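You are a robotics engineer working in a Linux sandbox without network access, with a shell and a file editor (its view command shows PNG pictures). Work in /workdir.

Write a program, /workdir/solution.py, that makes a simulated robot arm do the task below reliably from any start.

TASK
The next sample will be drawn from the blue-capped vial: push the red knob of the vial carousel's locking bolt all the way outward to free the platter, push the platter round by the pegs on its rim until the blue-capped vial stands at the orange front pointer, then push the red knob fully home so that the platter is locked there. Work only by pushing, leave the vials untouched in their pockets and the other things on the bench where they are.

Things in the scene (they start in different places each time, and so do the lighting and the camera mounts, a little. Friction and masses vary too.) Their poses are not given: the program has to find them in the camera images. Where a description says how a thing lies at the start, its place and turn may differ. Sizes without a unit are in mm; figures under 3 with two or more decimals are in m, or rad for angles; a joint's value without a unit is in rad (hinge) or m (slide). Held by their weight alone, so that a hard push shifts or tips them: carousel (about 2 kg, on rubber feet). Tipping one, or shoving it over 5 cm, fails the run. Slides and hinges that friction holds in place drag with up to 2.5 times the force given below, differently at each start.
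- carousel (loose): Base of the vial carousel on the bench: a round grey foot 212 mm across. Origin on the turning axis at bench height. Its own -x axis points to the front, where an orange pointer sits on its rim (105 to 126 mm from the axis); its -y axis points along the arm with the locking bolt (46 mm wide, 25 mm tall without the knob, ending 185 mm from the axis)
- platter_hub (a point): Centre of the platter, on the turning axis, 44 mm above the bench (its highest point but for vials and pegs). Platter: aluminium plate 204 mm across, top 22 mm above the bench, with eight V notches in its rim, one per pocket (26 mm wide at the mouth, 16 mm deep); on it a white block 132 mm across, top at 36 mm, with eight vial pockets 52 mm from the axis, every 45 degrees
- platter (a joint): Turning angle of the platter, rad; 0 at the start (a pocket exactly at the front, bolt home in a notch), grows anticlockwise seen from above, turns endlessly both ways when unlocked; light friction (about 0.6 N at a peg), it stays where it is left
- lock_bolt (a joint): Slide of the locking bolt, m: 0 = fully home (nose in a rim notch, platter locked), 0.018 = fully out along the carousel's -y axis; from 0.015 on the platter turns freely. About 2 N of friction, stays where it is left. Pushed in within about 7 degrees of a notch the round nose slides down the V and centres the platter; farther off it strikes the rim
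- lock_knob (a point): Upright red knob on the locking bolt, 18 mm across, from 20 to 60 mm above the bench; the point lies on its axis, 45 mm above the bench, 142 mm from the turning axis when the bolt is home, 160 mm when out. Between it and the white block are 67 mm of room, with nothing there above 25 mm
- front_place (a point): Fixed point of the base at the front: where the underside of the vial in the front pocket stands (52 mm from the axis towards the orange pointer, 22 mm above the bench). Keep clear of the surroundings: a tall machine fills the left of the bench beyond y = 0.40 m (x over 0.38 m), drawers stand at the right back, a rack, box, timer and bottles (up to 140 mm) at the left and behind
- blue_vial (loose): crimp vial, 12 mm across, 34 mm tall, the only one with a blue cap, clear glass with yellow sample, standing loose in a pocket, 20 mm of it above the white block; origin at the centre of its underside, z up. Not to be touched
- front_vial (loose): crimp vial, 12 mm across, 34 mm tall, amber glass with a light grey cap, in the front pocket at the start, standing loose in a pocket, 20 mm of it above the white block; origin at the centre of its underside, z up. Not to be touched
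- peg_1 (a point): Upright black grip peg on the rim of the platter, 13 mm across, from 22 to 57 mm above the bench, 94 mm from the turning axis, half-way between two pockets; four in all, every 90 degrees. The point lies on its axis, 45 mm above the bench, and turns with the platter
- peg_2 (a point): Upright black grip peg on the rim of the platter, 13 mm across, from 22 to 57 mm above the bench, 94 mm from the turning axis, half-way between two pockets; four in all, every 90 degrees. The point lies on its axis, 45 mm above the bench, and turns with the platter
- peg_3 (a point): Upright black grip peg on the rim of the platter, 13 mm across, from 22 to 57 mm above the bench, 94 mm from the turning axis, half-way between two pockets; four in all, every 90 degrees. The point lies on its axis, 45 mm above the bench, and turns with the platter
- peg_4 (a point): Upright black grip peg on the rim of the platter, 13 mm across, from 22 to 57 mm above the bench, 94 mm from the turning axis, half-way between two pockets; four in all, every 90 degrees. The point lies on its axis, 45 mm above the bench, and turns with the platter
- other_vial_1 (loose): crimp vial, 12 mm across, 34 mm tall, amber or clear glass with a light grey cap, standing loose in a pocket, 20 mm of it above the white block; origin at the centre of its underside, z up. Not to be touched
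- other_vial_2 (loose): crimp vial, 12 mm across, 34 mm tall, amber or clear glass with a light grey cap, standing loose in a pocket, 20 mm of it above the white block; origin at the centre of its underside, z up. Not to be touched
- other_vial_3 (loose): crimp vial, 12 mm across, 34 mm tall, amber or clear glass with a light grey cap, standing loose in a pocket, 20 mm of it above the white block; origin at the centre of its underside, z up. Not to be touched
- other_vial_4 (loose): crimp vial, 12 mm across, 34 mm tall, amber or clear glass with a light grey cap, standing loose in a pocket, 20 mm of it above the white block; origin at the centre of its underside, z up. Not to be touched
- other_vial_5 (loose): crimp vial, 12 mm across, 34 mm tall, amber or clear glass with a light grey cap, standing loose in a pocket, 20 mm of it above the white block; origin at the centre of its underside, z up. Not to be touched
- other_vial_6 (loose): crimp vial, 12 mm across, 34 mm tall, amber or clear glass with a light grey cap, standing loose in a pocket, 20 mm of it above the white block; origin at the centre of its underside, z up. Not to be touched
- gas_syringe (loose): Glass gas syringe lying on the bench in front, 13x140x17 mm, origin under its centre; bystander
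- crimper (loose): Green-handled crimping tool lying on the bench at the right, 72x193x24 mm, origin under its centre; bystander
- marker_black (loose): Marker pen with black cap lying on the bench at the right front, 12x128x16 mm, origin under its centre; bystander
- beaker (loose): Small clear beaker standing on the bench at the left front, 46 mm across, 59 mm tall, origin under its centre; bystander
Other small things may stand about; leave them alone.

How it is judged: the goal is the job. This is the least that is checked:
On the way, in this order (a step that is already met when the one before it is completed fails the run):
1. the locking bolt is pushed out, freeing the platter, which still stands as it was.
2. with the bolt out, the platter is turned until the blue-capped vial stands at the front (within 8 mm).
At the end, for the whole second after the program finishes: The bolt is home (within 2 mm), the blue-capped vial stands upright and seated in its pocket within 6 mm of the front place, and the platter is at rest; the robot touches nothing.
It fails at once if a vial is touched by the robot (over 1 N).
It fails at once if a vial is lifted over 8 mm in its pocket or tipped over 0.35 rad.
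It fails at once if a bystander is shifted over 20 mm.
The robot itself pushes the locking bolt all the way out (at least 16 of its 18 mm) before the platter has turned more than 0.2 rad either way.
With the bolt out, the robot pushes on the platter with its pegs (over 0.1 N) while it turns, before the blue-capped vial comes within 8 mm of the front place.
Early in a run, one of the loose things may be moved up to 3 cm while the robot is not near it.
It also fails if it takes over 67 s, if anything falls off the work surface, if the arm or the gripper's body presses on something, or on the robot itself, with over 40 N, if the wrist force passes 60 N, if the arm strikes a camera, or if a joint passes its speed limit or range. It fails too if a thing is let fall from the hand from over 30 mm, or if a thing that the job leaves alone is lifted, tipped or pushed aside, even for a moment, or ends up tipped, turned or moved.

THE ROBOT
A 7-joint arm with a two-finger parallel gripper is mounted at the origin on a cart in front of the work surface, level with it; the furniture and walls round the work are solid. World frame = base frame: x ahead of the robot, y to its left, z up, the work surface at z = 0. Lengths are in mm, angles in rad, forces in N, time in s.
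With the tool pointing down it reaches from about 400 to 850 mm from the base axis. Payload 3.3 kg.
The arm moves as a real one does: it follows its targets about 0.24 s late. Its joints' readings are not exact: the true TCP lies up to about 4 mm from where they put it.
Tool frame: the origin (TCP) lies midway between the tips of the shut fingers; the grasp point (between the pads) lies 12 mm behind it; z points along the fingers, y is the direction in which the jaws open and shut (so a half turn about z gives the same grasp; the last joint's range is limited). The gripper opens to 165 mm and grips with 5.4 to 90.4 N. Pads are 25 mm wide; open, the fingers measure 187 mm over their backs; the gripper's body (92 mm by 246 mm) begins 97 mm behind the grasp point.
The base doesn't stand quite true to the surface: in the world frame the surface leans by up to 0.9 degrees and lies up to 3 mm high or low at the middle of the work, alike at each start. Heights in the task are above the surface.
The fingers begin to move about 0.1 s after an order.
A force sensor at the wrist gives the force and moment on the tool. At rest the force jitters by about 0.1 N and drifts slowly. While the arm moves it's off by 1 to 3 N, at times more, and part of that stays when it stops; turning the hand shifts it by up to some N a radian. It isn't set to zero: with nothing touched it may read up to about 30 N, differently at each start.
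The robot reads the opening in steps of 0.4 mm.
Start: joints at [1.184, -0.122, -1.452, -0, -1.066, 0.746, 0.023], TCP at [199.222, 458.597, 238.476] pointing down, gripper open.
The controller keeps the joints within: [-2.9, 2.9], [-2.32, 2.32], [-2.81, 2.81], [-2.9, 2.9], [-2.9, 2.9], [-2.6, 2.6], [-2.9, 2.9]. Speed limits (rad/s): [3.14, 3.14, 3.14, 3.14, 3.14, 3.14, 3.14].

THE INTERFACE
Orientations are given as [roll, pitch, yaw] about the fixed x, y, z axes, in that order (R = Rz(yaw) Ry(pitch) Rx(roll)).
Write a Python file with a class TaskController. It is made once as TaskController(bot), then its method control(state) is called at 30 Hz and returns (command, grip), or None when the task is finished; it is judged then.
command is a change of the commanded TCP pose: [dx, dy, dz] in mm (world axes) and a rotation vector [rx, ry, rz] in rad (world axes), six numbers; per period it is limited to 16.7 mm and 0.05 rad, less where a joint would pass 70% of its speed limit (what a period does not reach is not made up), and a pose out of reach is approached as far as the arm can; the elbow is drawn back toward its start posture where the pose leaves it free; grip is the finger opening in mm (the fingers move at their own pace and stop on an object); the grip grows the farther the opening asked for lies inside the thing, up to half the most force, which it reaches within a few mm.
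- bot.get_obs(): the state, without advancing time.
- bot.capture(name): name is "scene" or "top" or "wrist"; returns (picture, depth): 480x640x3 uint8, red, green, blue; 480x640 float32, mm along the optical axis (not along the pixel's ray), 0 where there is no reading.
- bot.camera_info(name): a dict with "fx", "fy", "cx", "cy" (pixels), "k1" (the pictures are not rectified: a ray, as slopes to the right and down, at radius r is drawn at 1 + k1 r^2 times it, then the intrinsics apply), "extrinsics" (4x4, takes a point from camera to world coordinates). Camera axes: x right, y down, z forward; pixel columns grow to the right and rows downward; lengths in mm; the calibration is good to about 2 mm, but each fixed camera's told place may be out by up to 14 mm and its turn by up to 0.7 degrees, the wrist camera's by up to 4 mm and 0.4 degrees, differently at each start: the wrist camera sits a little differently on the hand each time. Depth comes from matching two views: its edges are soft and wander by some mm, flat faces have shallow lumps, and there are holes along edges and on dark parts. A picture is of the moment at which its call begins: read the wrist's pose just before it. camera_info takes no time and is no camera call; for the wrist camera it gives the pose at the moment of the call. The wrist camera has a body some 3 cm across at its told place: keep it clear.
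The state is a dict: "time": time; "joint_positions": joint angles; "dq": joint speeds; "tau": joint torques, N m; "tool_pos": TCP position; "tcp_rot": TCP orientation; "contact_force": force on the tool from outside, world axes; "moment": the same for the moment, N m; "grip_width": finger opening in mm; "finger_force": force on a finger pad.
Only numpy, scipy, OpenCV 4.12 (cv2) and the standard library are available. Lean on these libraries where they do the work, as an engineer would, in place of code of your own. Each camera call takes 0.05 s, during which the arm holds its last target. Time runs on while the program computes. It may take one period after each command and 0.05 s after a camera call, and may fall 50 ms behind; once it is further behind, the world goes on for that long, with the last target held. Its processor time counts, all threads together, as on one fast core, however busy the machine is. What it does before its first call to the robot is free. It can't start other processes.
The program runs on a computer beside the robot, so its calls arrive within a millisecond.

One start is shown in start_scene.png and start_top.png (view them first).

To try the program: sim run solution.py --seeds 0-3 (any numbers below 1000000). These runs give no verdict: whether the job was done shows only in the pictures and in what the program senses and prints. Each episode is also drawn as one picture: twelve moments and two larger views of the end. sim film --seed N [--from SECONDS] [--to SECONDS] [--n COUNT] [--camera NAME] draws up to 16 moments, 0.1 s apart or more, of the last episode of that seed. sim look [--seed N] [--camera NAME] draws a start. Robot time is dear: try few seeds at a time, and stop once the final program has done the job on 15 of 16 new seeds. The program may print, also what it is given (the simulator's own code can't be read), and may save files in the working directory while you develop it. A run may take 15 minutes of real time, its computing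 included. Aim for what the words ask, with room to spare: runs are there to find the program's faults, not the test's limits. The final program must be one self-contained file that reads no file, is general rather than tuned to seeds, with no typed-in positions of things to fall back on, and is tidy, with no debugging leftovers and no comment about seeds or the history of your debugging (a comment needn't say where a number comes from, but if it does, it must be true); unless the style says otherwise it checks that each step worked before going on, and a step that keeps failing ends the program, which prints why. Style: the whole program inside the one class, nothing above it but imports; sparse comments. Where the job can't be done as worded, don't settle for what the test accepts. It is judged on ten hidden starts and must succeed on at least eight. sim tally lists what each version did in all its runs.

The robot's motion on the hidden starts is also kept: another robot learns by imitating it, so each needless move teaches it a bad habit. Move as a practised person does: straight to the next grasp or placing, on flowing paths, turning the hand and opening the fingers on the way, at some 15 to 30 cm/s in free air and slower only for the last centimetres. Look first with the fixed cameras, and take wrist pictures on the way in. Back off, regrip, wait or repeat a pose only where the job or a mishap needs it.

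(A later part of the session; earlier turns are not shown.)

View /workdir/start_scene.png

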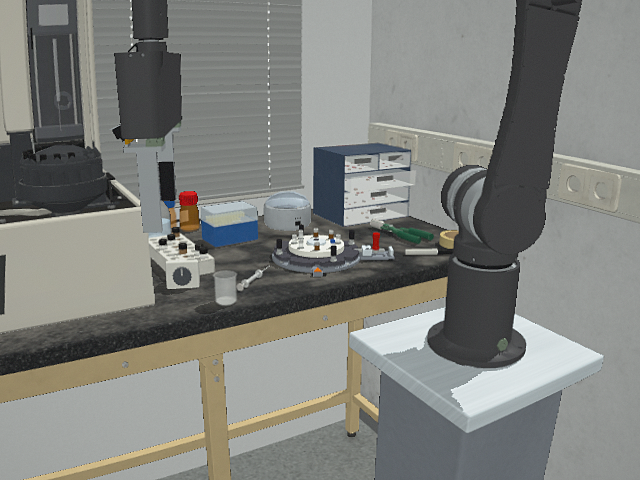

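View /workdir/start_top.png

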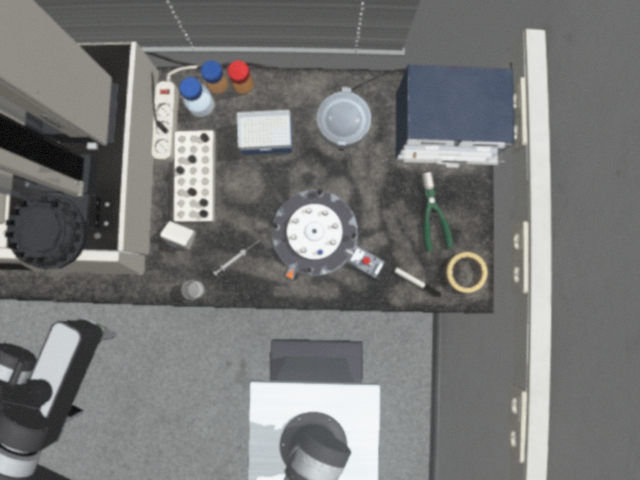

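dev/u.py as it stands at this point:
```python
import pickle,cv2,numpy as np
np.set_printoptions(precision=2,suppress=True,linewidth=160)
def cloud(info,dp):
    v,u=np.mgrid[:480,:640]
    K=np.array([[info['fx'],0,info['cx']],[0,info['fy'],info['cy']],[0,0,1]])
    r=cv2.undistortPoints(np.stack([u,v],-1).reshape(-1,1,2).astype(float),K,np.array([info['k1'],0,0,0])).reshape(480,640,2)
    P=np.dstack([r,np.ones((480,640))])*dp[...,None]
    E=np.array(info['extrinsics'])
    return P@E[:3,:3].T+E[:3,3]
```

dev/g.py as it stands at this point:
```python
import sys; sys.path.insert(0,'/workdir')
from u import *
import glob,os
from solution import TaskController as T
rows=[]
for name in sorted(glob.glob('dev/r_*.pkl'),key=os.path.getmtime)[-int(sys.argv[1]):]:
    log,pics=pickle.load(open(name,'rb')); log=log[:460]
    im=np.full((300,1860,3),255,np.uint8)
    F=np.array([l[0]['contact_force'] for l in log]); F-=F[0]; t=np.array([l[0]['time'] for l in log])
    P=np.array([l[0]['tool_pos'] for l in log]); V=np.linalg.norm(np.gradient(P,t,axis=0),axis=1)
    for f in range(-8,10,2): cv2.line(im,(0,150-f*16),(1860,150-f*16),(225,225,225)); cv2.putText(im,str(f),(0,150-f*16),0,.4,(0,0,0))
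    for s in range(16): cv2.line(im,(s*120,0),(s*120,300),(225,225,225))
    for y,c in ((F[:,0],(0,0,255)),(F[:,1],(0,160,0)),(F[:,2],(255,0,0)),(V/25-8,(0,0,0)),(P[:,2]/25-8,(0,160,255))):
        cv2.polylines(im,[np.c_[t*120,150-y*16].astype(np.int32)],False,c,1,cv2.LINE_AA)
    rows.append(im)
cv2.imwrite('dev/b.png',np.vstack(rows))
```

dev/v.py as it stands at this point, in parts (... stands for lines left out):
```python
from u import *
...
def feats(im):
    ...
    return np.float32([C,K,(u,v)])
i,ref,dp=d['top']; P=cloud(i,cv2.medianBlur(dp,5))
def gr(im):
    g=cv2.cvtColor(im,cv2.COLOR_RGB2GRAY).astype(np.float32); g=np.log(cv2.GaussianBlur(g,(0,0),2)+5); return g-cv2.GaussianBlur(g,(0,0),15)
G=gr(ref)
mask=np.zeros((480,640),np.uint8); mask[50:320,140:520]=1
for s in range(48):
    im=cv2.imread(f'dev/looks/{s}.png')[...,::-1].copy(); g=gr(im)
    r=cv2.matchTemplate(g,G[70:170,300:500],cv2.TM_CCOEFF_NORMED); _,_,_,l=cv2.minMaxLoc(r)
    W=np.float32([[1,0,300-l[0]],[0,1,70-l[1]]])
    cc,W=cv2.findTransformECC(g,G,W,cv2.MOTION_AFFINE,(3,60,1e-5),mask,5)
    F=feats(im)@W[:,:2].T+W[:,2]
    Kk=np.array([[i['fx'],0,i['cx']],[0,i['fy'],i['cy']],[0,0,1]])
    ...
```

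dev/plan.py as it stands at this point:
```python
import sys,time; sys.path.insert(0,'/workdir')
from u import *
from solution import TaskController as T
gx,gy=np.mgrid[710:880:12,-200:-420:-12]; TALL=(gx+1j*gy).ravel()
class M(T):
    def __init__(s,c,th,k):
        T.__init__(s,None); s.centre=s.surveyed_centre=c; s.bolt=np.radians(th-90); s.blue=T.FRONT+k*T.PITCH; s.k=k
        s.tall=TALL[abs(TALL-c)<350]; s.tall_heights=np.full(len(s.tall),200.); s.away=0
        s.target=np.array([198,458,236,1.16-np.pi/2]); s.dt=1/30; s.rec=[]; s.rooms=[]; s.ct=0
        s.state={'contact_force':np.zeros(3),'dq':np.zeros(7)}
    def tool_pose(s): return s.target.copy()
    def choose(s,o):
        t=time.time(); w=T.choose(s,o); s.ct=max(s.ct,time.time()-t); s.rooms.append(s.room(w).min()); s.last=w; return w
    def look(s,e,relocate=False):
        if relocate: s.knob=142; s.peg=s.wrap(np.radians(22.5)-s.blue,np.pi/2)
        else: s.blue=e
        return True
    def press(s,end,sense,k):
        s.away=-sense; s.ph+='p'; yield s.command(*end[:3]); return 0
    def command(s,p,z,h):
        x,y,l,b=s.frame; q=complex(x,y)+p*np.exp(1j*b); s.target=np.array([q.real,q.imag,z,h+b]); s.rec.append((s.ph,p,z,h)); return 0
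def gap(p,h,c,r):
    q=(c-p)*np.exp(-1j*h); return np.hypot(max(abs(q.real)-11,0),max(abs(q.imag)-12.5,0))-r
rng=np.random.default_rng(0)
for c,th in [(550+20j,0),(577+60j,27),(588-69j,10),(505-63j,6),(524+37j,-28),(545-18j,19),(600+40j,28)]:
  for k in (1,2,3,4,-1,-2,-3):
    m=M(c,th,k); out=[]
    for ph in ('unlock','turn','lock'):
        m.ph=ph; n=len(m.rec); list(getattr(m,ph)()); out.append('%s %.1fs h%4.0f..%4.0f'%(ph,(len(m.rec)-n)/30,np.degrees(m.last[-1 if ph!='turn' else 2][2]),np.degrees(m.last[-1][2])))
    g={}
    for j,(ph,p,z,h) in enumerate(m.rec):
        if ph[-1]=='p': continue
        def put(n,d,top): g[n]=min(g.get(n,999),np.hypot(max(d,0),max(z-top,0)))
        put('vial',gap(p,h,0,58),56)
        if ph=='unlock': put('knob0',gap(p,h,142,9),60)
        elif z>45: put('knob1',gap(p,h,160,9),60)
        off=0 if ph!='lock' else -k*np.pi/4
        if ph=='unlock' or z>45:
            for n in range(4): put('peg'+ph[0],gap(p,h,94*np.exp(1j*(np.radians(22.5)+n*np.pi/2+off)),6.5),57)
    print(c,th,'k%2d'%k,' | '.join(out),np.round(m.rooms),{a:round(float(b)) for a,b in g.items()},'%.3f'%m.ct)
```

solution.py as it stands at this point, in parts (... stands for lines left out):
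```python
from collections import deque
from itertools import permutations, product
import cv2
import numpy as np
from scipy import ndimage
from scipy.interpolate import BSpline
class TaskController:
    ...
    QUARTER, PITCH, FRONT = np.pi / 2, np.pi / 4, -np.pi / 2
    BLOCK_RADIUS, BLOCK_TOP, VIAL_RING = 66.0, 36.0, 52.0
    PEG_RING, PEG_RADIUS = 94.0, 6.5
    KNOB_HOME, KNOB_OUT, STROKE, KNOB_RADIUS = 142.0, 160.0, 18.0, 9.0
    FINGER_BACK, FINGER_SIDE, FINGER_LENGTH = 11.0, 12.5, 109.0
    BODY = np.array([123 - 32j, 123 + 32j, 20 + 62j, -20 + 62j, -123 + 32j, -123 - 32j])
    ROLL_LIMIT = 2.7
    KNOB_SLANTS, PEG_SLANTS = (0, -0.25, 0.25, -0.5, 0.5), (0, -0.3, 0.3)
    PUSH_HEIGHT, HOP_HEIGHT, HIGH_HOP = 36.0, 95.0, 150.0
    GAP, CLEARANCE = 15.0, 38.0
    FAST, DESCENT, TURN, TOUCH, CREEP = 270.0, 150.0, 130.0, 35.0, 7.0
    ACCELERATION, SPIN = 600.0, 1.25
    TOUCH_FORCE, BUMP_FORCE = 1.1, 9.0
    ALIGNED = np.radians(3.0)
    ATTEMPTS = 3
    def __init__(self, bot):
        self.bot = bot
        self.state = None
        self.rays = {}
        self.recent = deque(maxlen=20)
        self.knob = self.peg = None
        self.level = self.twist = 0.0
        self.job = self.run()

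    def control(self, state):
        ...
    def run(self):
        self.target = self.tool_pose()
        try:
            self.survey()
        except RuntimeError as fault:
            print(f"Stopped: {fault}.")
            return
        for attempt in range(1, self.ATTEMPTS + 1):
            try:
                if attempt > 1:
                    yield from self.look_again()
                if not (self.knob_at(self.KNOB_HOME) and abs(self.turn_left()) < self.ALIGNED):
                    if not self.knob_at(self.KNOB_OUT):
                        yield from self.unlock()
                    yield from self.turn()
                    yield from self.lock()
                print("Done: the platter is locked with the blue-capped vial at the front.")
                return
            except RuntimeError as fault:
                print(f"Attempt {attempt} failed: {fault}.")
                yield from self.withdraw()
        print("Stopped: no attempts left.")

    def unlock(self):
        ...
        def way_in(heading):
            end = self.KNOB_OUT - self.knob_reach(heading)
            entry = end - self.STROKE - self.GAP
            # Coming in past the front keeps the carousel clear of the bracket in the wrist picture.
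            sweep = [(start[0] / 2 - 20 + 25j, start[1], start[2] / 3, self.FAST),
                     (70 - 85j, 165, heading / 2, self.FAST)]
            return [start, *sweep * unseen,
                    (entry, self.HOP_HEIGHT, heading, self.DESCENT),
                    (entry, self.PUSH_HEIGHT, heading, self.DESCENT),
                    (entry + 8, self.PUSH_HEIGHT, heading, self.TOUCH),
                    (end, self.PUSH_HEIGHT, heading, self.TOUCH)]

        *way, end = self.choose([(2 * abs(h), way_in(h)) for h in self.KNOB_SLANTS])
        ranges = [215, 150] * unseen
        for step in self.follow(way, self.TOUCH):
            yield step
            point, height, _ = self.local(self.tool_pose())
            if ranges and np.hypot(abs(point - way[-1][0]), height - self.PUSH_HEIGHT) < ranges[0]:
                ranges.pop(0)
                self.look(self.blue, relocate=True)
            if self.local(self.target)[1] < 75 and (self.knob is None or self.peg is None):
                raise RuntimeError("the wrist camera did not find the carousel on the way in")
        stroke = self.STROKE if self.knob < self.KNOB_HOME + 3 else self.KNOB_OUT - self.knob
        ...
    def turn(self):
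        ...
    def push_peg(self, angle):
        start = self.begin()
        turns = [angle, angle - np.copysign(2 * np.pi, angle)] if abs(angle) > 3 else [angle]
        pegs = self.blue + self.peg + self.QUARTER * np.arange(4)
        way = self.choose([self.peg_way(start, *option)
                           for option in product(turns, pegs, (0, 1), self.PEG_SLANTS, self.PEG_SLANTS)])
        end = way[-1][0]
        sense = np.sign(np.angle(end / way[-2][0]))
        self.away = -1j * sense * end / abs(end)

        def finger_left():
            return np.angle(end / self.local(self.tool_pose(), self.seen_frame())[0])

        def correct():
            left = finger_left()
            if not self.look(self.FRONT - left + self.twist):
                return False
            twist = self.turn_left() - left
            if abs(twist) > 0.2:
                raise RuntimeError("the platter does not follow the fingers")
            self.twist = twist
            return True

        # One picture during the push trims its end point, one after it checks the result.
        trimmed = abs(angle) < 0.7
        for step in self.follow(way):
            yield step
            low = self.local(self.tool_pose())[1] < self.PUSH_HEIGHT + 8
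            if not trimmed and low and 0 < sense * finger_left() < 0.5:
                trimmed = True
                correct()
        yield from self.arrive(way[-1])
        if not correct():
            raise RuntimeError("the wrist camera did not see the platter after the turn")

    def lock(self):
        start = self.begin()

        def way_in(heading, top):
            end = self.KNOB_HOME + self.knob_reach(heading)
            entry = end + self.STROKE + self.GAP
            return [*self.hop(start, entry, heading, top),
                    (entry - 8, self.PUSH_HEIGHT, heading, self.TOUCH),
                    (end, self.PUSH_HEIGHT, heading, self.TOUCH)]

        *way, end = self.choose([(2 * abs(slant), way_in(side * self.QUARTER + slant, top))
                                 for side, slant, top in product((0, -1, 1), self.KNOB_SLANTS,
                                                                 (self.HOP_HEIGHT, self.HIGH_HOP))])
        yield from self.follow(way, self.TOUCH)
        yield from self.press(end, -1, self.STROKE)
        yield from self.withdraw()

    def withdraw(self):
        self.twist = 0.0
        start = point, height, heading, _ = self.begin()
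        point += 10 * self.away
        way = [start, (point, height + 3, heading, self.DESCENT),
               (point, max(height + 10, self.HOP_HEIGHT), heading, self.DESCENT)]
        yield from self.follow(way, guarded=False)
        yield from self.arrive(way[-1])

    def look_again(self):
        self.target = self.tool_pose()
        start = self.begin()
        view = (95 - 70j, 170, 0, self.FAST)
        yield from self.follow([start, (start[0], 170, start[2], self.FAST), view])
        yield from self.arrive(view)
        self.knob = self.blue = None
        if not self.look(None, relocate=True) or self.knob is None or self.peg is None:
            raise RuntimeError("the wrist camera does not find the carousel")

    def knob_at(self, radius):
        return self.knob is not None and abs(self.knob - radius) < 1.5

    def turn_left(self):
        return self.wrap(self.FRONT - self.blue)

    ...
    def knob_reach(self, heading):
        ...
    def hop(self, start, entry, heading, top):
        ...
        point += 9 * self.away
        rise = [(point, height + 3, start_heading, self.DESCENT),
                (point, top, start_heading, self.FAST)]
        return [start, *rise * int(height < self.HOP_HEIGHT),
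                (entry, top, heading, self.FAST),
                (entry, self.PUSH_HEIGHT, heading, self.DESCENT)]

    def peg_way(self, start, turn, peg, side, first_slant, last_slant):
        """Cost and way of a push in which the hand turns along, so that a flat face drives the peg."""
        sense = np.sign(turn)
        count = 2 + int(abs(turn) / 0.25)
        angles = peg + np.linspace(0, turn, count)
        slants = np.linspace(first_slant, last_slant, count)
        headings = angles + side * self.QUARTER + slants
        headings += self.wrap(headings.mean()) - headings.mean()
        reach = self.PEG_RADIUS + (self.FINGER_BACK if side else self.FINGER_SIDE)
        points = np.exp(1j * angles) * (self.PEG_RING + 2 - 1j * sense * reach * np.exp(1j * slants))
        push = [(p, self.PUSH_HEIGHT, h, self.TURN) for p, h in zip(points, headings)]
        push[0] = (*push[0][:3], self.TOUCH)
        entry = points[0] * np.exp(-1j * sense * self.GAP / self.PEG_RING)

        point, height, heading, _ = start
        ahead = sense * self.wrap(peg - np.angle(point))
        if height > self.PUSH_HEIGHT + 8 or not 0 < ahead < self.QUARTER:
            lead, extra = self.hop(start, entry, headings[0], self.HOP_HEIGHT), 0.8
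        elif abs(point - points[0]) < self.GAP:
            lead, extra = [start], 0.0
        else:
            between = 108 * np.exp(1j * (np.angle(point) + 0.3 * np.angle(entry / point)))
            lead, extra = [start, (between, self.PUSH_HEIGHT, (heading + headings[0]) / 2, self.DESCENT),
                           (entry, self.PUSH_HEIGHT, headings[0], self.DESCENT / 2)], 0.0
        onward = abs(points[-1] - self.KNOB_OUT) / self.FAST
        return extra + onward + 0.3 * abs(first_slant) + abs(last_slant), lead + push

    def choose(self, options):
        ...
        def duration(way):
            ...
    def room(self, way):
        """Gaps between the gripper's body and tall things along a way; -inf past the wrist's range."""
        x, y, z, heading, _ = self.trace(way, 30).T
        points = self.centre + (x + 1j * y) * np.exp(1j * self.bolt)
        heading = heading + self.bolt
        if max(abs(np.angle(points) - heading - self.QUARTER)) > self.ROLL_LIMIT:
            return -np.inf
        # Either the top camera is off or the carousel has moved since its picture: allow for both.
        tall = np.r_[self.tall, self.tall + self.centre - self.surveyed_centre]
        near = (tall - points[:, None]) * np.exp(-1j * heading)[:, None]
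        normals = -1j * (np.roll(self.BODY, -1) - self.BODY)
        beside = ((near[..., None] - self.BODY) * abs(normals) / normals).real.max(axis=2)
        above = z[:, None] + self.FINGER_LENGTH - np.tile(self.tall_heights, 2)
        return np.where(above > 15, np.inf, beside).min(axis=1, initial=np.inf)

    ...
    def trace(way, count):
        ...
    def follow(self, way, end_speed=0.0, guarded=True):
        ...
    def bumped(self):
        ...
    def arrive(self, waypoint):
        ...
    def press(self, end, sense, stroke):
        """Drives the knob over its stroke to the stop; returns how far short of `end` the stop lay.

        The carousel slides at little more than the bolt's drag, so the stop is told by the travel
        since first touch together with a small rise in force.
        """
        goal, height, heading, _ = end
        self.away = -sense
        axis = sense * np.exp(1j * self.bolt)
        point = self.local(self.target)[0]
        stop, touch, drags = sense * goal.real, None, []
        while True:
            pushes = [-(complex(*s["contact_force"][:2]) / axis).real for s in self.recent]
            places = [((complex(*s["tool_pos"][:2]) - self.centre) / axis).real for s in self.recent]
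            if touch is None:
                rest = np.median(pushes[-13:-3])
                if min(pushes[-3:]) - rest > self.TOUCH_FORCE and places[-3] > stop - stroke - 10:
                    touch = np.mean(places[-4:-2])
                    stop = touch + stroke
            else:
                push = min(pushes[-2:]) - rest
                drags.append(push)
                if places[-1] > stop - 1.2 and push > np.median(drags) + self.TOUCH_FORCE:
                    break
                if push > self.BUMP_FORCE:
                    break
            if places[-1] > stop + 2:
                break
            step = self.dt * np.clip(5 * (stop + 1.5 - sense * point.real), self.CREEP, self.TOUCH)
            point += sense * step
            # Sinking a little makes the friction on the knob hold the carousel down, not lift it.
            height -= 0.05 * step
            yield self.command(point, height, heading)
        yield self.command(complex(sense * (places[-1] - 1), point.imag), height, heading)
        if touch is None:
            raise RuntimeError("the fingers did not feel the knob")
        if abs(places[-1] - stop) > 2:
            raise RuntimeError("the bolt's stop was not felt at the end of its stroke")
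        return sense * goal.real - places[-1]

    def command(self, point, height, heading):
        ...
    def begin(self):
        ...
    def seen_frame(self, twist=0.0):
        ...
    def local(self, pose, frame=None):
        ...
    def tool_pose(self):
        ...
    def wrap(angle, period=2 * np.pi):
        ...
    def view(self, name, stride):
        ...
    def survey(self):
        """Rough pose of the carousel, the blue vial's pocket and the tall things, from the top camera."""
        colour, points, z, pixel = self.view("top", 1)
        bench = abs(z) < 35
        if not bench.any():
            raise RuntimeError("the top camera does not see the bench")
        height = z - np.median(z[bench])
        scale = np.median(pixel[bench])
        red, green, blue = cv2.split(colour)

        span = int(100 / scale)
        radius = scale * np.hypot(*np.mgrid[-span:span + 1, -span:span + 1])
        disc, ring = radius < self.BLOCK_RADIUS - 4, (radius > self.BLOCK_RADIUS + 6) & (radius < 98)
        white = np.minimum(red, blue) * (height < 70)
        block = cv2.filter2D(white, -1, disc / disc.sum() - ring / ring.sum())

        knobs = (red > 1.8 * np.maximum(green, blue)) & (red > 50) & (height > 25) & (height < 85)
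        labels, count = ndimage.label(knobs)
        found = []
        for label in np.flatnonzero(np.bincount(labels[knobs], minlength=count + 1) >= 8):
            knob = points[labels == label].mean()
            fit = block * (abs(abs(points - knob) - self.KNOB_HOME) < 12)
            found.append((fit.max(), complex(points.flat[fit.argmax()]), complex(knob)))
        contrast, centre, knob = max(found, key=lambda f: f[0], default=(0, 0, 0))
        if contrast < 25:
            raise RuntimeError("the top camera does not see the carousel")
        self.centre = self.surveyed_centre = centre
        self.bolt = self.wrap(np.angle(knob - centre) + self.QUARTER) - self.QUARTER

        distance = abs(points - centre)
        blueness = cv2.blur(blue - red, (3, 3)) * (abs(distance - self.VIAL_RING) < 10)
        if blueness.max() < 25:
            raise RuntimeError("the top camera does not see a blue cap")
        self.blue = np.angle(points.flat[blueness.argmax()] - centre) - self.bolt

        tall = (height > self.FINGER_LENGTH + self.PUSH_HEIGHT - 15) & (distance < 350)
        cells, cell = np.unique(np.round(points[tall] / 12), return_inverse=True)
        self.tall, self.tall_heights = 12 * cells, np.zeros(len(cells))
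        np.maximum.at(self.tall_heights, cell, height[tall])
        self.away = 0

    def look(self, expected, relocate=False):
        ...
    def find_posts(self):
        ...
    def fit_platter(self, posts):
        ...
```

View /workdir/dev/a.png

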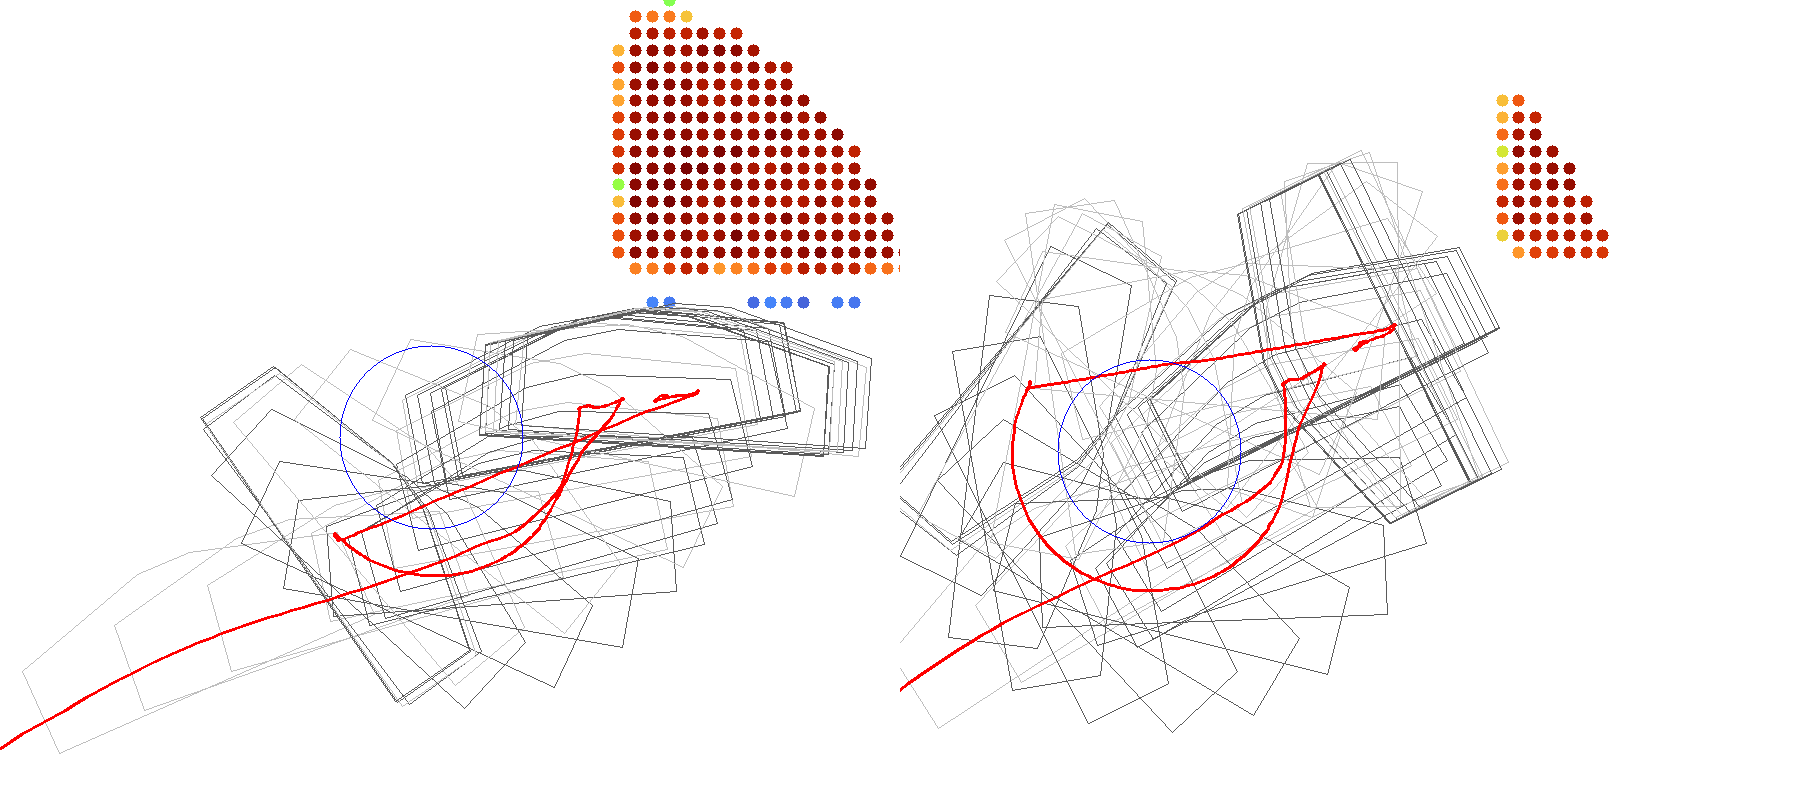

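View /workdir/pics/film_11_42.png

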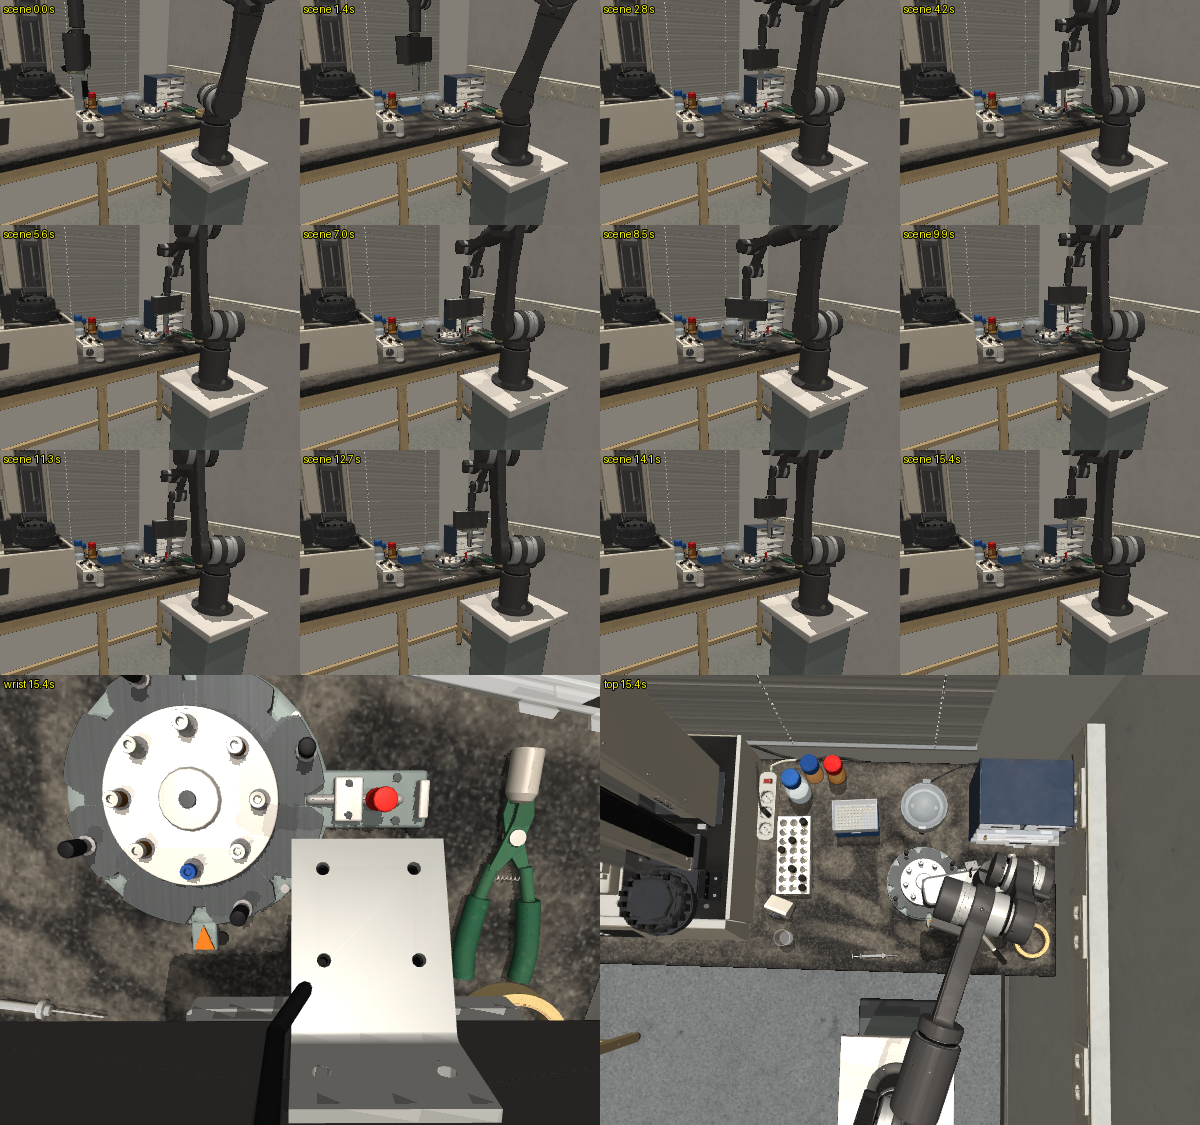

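```bash
cd /workdir; python3 - <<'E'
s=open('solution.py').read()
def rep(a,b):
    global s
    assert s.count(a)==1,a
    s=s.replace(a,b)
rep("np.where(above > 15, np.inf, beside).min","np.maximum(beside, 2.5 * above).min")
rep("tall = (height > self.FINGER_LENGTH + self.PUSH_HEIGHT - 15) & (distance < 350)",
    "within_sweep = (distance < 300) | (abs(points - knob) < 270)\n        tall = within_sweep & (height > self.FINGER_LENGTH + self.PUSH_HEIGHT - 15)")
rep('''        if blueness.max() < 25:
            raise RuntimeError("the top camera does not see a blue cap")
        self.blue = np.angle(points.flat[blueness.argmax()] - centre) - self.bolt
''','''        if blueness.max() > 25:
            self.blue = np.angle(points.flat[blueness.argmax()] - centre) - self.bolt
''')
rep('''        self.away = 0

    def look(''','''
    def look(''')
rep("self.knob = self.peg = None\n        self.level = self.twist = 0.0","self.knob = self.peg = self.blue = None\n        self.level = self.twist = self.away = 0.0")
rep('''        start = point, height, heading, _ = self.begin()
        point += 10 * self.away
        way = [start, (point, height + 3, heading, self.DESCENT),
               (point, max(height + 10, self.HOP_HEIGHT), heading, self.DESCENT)]
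''','''        start = self.begin()
        way = self.rise(start, max(start[1] + 10, self.HOP_HEIGHT))
''')
a=s.index("    def hop("); b=s.index("    def peg_way(")
s=s[:a]+'''    def rise(self, start, top):
        """Lets go of the thing last pushed before lifting, so that friction doesn't take it along."""
        point, height, heading, _ = start
        return [start, (point + 7 * self.away, height, heading, self.DESCENT),
                (point + 11 * self.away, height + 8, heading, self.FAST),
                (point + 11 * self.away, top, heading, self.FAST)]

    def hop(self, start, entry, heading, top):
        lead = self.rise(start, top) if start[1] < self.HOP_HEIGHT else [start]
        return lead + [(entry, top, heading, self.FAST), (entry, self.PUSH_HEIGHT, heading, self.DESCENT)]

'''+s[b:]
rep("sense * (places[-1] - 1), point.imag","sense * (places[-1] - 2), point.imag")
rep('''            if self.local(self.target)[1] < 75 and (self.knob is None or self.peg is None):
                raise RuntimeError("the wrist camera did not find the carousel on the way in")
''','''            if self.local(self.target)[1] < 70 and not self.located():
                raise RuntimeError("the wrist camera did not locate the carousel in time")
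''')
rep('''        if not self.look(None, relocate=True) or self.knob is None or self.peg is None:
            raise RuntimeError("the wrist camera does not find the carousel")
''','''        self.look(None, relocate=True)
        self.begin()
        if not self.located():
            raise RuntimeError("the wrist camera does not find the carousel and the blue cap")

    def located(self):
        pending = np.linalg.norm((self.seen_frame() - self.frame)[:2])
        return self.knob is not None and self.peg is not None and pending < 8
''')
rep('''        self.away = -1j * sense * end / abs(end)
''','''        self.away = 0.0
''')
rep('''            if not trimmed and low and 0 < sense * finger_left() < 0.5:
                trimmed = True
                correct()
        yield from self.arrive(way[-1])
''','''            if not trimmed and low and 0 < sense * finger_left() < 0.5:
                trimmed = True
                correct()
        self.away = -1j * sense * end / abs(end)
        yield from self.arrive(way[-1])
''')
rep('''        yield from self.follow(way, self.TOUCH)
        yield from self.press(end, -1''','''        self.away = 0.0
        yield from self.follow(way, self.TOUCH)
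        yield from self.press(end, -1''')
rep('''        self.target = self.tool_pose()
        start = self.begin()
''','''        self.target, self.away = self.tool_pose(), 0.0
        start = self.begin()
''')
open('solution.py','w').write(s)
E
cat > dev/col.py <<'E'
from u import *
out=[]
for s in range(48):
    f=cv2.imread(f'dev/looks/{s}.png')[...,::-1].astype(np.float32); r_,g_,b_=cv2.split(f); g=np.minimum(r_,b_)
    red=cv2.GaussianBlur(r_-f[...,1:].max(2),(0,0),2); red[:150]=0; red[:,:280]=0
    v,u=np.unravel_index(red.argmax(),red.shape)
    n=((r_>1.8*np.maximum(g_,b_))&(r_>50))[v-8:v+9,u-8:u+9].sum(); kc=f[v,u]
    yy,xx=np.mgrid[-45:46,-45:46]; r=np.hypot(xx,yy); a=(r<26)*1.;b=((r>30)&(r<41))*1.
    sc=cv2.filter2D(g,-1,a/a.sum()-b/b.sum()); Y,X=np.mgrid[:480,:640]; sc[abs(np.hypot(X-u,Y-v)-60)>10]=0
    v,u=np.unravel_index(sc.argmax(),sc.shape)
    bl=cv2.blur(b_-r_,(3,3)); bl[abs(np.hypot(X-u,Y-v)-22)>4]=0; m=bl.max(); v,u=np.unravel_index(bl.argmax(),sc.shape); bl[np.hypot(X-u,Y-v)<8]=0
    out.append((n,kc[0]/kc[1:].max(),sc.max(),m,bl.max()))
out=np.array(out); print('red px, red ratio, contrast, blue, next blue'); print(out.min(0),np.median(out,0),out.max(0),sep='\n')
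E
python3 dev/col.py; python3 dev/plan.py | cut -c1-200 | sed -n '1,7p;15,21p'
```

```text
red px, red ratio, contrast, blue, next blue
[32.    2.13 99.01 49.89  0.  ]
[ 43.     2.91 116.46  83.33   3.11]
[ 57.     4.07 135.85 113.44   9.44]
numpy/_core/fromnumeric.py:3860: RuntimeWarning: Mean of empty slice.
  return _methods._mean(a, axis=axis, dtype=dtype,
numpy/_core/_methods.py:144: RuntimeWarning: invalid value encountered in scalar divide
  ret = ret.dtype.type(ret / rcount)
Traceback (most recent call last):
  File "/workdir/dev/plan.py", line 29, in <module>
    m.ph=ph; n=len(m.rec); list(getattr(m,ph)()); out.append('%s %.1fs h%4.0f..%4.0f'%(ph,(len(m.rec)-n)/30,np.degrees(m.last[-1 if ph!='turn' else 2][2]),np.degrees(m.last[-1][2])))
                           ~~~~^^^^^^^^^^^^^^^^^
  File "/workdir/solution.py", line 94, in unlock
    for step in self.follow(way, self.TOUCH):
                ~~~~~~~~~~~^^^^^^^^^^^^^^^^^
  File "/workdir/solution.py", line 305, in follow
    if guarded and clock > 0.8 and self.bumped():
                                   ~~~~~~~~~~~^^
  File "/workdir/solution.py", line 311, in bumped
    return np.linalg.norm(forces[-2:] - np.median(forces, axis=0), axis=1).min() > self.BUMP_FORCE
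           ~~~~~~~~~~~~~~^^^^^^^^^^^^^^^^^^^^^^^^^^^^^^^^^^^^^^^^^^^^^^^^^
numpy.exceptions.AxisError: axis 1 is out of bounds for array of dimension 1
```

```bash
cd /workdir; sed -i 's/red > 1.8 \*/red > 1.6 */' solution.py; sed -i 's/    def tool_pose(s): return/    def bumped(s): return False\n&/' dev/plan.py; python3 dev/plan.py | cut -c1-200 | sed -n '1,7p;15,21p'
python3 dev/mk.py "s.centre=s.surveyed_centre=s.centre+35*np.exp(1j*s.centre.real); print('offset',np.round(s.centre-s.surveyed_centre))"
sed -i 's/s.centre=s.surveyed_centre=s.centre+35\*np.exp(1j\*s.centre.real); print(.offset.,np.round(s.centre-s.surveyed_centre))/s.centre+=35*np.exp(1j*s.centre.real); print("offset",np.round(s.centre-s.surveyed_centre))/' dev/run.py
sim run dev/run.py --seeds 9,23,28,38,46 2>&1 | grep -v drawn; python3 dev/g.py 5
```

View /workdir/dev/b.png

```text
(550+20j) 0 k 1 unlock 3.5s h   0..   0 | turn 2.1s h   5.. -22 | lock 2.8s h   0..   0 [111. 111.  98.] {'vial': 25, 'knob0': 7, 'pegu': 19, 'knob1': 14, 'pegl': 10} 0.005
(550+20j) 0 k 2 unlock 3.5s h   0..   0 | turn 2.8s h   5.. -67 | lock 3.0s h -90.. -90 [111. 111.  37.] {'vial': 25, 'knob0': 7, 'pegu': 19, 'knob1': 14, 'pegl': 10} 0.005
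(550+20j) 0 k 3 unlock 3.5s h   0..   0 | turn 3.5s h   5..-112 | lock 3.1s h -90.. -90 [111. 111.  37.] {'vial': 25, 'knob0': 7, 'pegu': 19, 'knob1': 14, 'pegl': 10} 0.007
(550+20j) 0 k 4 unlock 3.5s h   0..   0 | turn 4.0s h   5..-140 | lock 3.0s h-104..-104 [111. 111.  42.] {'vial': 21, 'knob0': 7, 'pegu': 19, 'knob1': 13, 'pegl': 10} 0.015
(550+20j) 0 k-1 unlock 3.5s h   0..   0 | turn 1.7s h  22..  68 | lock 2.9s h  90..  90 [111.  41.  37.] {'vial': 26, 'knob0': 7, 'pegu': 19, 'knob1': 13, 'pegl': 10} 0.013
(550+20j) 0 k-2 unlock 3.5s h   0..   0 | turn 2.3s h  22.. 112 | lock 3.4s h   0..   0 [111.  40.  38.] {'vial': 26, 'knob0': 7, 'pegu': 19, 'knob1': 14, 'pegl': 10} 0.009
(550+20j) 0 k-3 unlock 3.5s h   0..   0 | turn 3.0s h  22.. 157 | lock 3.1s h  76..  76 [111.  41.  38.] {'vial': 26, 'knob0': 7, 'pegu': 19, 'knob1': 13, 'pegl': 10} 0.007
(588-69j) 10 k 1 unlock 3.9s h   0..   0 | turn 2.1s h   5.. -22 | lock 2.8s h -14.. -14 [33. 33. 30.] {'vial': 25, 'knob0': 7, 'pegu': 19, 'knob1': 13, 'pegl': 10} 0.100
(588-69j) 10 k 2 unlock 3.9s h   0..   0 | turn 2.8s h   5.. -67 | lock 3.0s h -14.. -14 [33. 33. 30.] {'vial': 25, 'knob0': 7, 'pegu': 19, 'knob1': 14, 'pegl': 10} 0.104
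(588-69j) 10 k 3 unlock 3.9s h   0..   0 | turn 3.5s h   5..-112 | lock 3.3s h -14.. -14 [33. 33. 30.] {'vial': 25, 'knob0': 7, 'pegu': 19, 'knob1': 13, 'pegl': 10} 0.108
(588-69j) 10 k 4 unlock 3.9s h   0..   0 | turn 4.1s h   5..-157 | lock 4.1s h -14.. -14 [33. 33. 30.] {'vial': 25, 'knob0': 7, 'pegu': 19, 'knob1': 12, 'pegl': 10} 0.120
(588-69j) 10 k-1 unlock 3.9s h   0..   0 | turn 2.8s h   0..  68 | lock 2.9s h -14.. -14 [33. 33. 27.] {'vial': 24, 'knob0': 7, 'pegu': 19, 'knob1': 10, 'pegt': 14, 'pegl': 10} 0.123
(588-69j) 10 k-2 unlock 3.9s h   0..   0 | turn 3.7s h   0..  22 | lock 2.8s h -14.. -14 [33. 33. 30.] {'vial': 25, 'knob0': 7, 'pegu': 19, 'knob1': 10, 'pegt': 13, 'pegl': 10} 0.158
(588-69j) 10 k-3 unlock 3.9s h   0..   0 | turn 4.4s h   0..  67 | lock 2.9s h -14.. -14 [33. 33. 27.] {'vial': 25, 'knob0': 7, 'pegu': 19, 'knob1': 10, 'pegt': 13, 'pegl': 10} 0.124
seed 9: ran (19.27 s, 0.09 s of it while the program computed)
  peaks (forces smoothed over 0.04 s; joint_speed as a share of its limit): {'wrist_N': 8.66, 'joint_speed': 0.44}
  printed:
    top (511+77j) [-75.  45.]
    offset (-15+31j)
      plan n 7 room 85 end h 0
    2.14 look True n 8 (498.2+70.4j) lvl 4.5 bolt -74.6 blue 44.9 twist 0.0 None
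    2.52 look True n 9 (499.3+70.6j) lvl 4.2 bolt -74.6 blue 44.8 twist 0.0 None
    Attempt 1 failed: the wrist camera did not locate the carousel in time.
    4.94 look True n 12 (500.3+70.2j) lvl 4.1 bolt -74.7 blue 44.9 twist 0.0 141.8
      plan n 5 room 85 end h 0
    7.16 press short 3.3
      plan n 14 room 86 end h -113
    10.36 look True n 5 (499.4+73.4j) lvl 4.1 bolt -74.7 blue -64.6 twist 0.0 141.8
    11.07 look True n 5 (499.4+73.4j) lvl 4.1 bolt -74.7 blue -89.0 twist 2.7 141.8
      plan n 8 room 73 end h -90
    14.89 press short -0.8
    Done: the platter is locked with the blue-capped vial at the front.
    finished 15.86
    17.93 look True n 11 (500.2+70j) lvl 4.1 bolt -74.7 blue -89.3 twist 0.0 141.8
    log 510_77
seed 23: ran (20.22 s, 0.1 s of it while the program computed)
  peaks (forces smoothed over 0.04 s; joint_speed as a share of its limit): {'wrist_N': 9.85, 'joint_speed': 0.37}
  printed:
    top (527-11j) [-112.   87.]
    offset (30-17j)
      plan n 7 room 140 end h 0
    2.55 look True n 9 (526.9-5.1j) lvl 5.7 bolt -113.0 blue 90.1 twist 0.0 142.4
    2.77 look True n 10 (527.7-5.4j) lvl 5.8 bolt -113.0 blue 90.0 twist 0.0 142.4
    5.12 press short 1.7
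      plan n 17 room 37 end h 185
    8.38 look True n 5 (528.4-3.8j) lvl 5.8 bolt -113.0 blue 241.7 twist 0.0 142.4
    9.10 look True n 5 (528.4-3.8j) lvl 5.8 bolt -113.0 blue 267.8 twist 1.3 142.4
    Attempt 1 failed: no way lies within the wrist's range.
    13.42 look True n 12 (527.8-5.8j) lvl 5.6 bolt -112.9 blue 268.9 twist 0.0 159.3
      plan n 5 room 181 end h 0
    16.47 press short -2.4
    Done: the platter is locked with the blue-capped vial at the front.
    finished 17.47
    18.87 look True n 12 (527.9-6.1j) lvl 5.6 bolt -112.9 blue 269.0 twist 0.0 141.5
    log 527_-10
seed 28: ran (16.27 s, 0.28 s of it while the program computed)
  peaks (forces smoothed over 0.04 s; joint_speed as a share of its limit): {'wrist_N': 8.66, 'joint_speed': 0.46}
  printed:
    top (521+65j) [-117.  137.]
    offset (20-29j)
      plan n 7 room 169 end h 0
    2.46 look True n 7 (527.6+51.2j) lvl 2.1 bolt -117.5 blue 135.2 twist 0.0 141.7
    2.74 look True n 10 (528.2+50.5j) lvl 1.9 bolt -117.5 blue 135.0 twist 0.0 141.7
    4.86 press short -0.6
      plan n 14 room 56 end h 158
    7.59 look True n 4 (527.9+49.9j) lvl 1.9 bolt -117.5 blue 239.6 twist 0.0 141.7
    8.34 look True n 4 (527.9+49.9j) lvl 1.9 bolt -117.5 blue 267.6 twist 2.9 141.7
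      plan n 8 room 127 end h 90
    11.82 press short -0.8
    Done: the platter is locked with the blue-capped vial at the front.
    finished 12.86
    14.93 look True n 11 (528.7+49.9j) lvl 1.9 bolt -117.3 blue 268.6 twist 0.0 141.8
    log 520_65
seed 38: ran (18.3 s, 0.18 s of it while the program computed)
  peaks (forces smoothed over 0.04 s; joint_speed as a share of its limit): {'wrist_N': 8.62, 'joint_speed': 0.46}
  printed:
    top (589-44j) [-82. 178.]
    offset (-2-35j)
      plan n 7 room 34 end h 0
    2.97 look True n 9 (579.6-55.1j) lvl 3.7 bolt -82.9 blue 179.9 twist 0.0 142.0
    3.25 look True n 12 (580.4-55j) lvl 3.7 bolt -83.0 blue 179.9 twist 0.0 141.0
    5.23 press short 2.5
      plan n 14 room 41 end h 22
    8.63 look True n 4 (580.1-52.6j) lvl 3.7 bolt -83.0 blue -119.7 twist 0.0 141.0
    9.42 look False n 3 (580.1-52.6j) lvl 3.7 bolt -83.0 blue -119.7 twist 1.2 141.0
    Attempt 1 failed: the wrist camera did not see the platter after the turn.
    11.73 look True n 12 (580.8-55.1j) lvl 3.7 bolt -83.0 blue -90.6 twist 0.0 160.1
      plan n 5 room 36 end h -14
    14.65 press short -3.7
    Done: the platter is locked with the blue-capped vial at the front.
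    finished 15.62
    16.95 look True n 12 (581-54.2j) lvl 3.7 bolt -83.1 blue -90.7 twist 0.0 142.3
    log 588_-43
seed 46: ran (20.26 s, 0.07 s of it while the program computed)
  peaks (forces smoothed over 0.04 s; joint_speed as a share of its limit): {'wrist_N': 8.77, 'joint_speed': 0.42}
  printed:
    top (508-60j) [-83. 181.]
    offset (12-33j)
      plan n 7 room 58 end h 0
    2.79 look True n 10 (508.5-49.8j) lvl 3.2 bolt -83.5 blue 180.3 twist 0.0 141.3
    3.04 look True n 11 (509.2-49.9j) lvl 3.2 bolt -83.5 blue 180.1 twist 0.0 141.3
    5.19 press short 0.2
      plan n 14 room 59 end h 113
    5.22 look True n 3 (509.2-49.7j) lvl 3.2 bolt -83.5 blue -89.7 twist 0.0 141.3
    Attempt 1 failed: the platter does not follow the fingers.
    7.31 look True n 12 (509.3-50j) lvl 3.2 bolt -83.5 blue 180.1 twist 0.0 159.4
      plan n 11 room 54 end h 113
    9.86 look False n 3 (509.3-50j) lvl 3.2 bolt -83.5 blue 180.1 twist 0.0 159.4
    10.64 look False n 3 (509.3-50j) lvl 3.2 bolt -83.5 blue 180.1 twist 0.0 159.4
    Attempt 2 failed: the wrist camera did not see the platter after the turn.
    13.99 look True n 12 (509.5-49.9j) lvl 3.2 bolt -83.5 blue -88.3 twist 0.0 159.5
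      plan n 5 room 37 end h 0
    16.57 press short -0.5
    Done: the platter is locked with the blue-capped vial at the front.
    finished 17.54
    18.91 look True n 12 (509.6-50.1j) lvl 3.2 bolt -83.6 blue -88.8 twist 0.0 142.5
    log 507_-59
5 run
```

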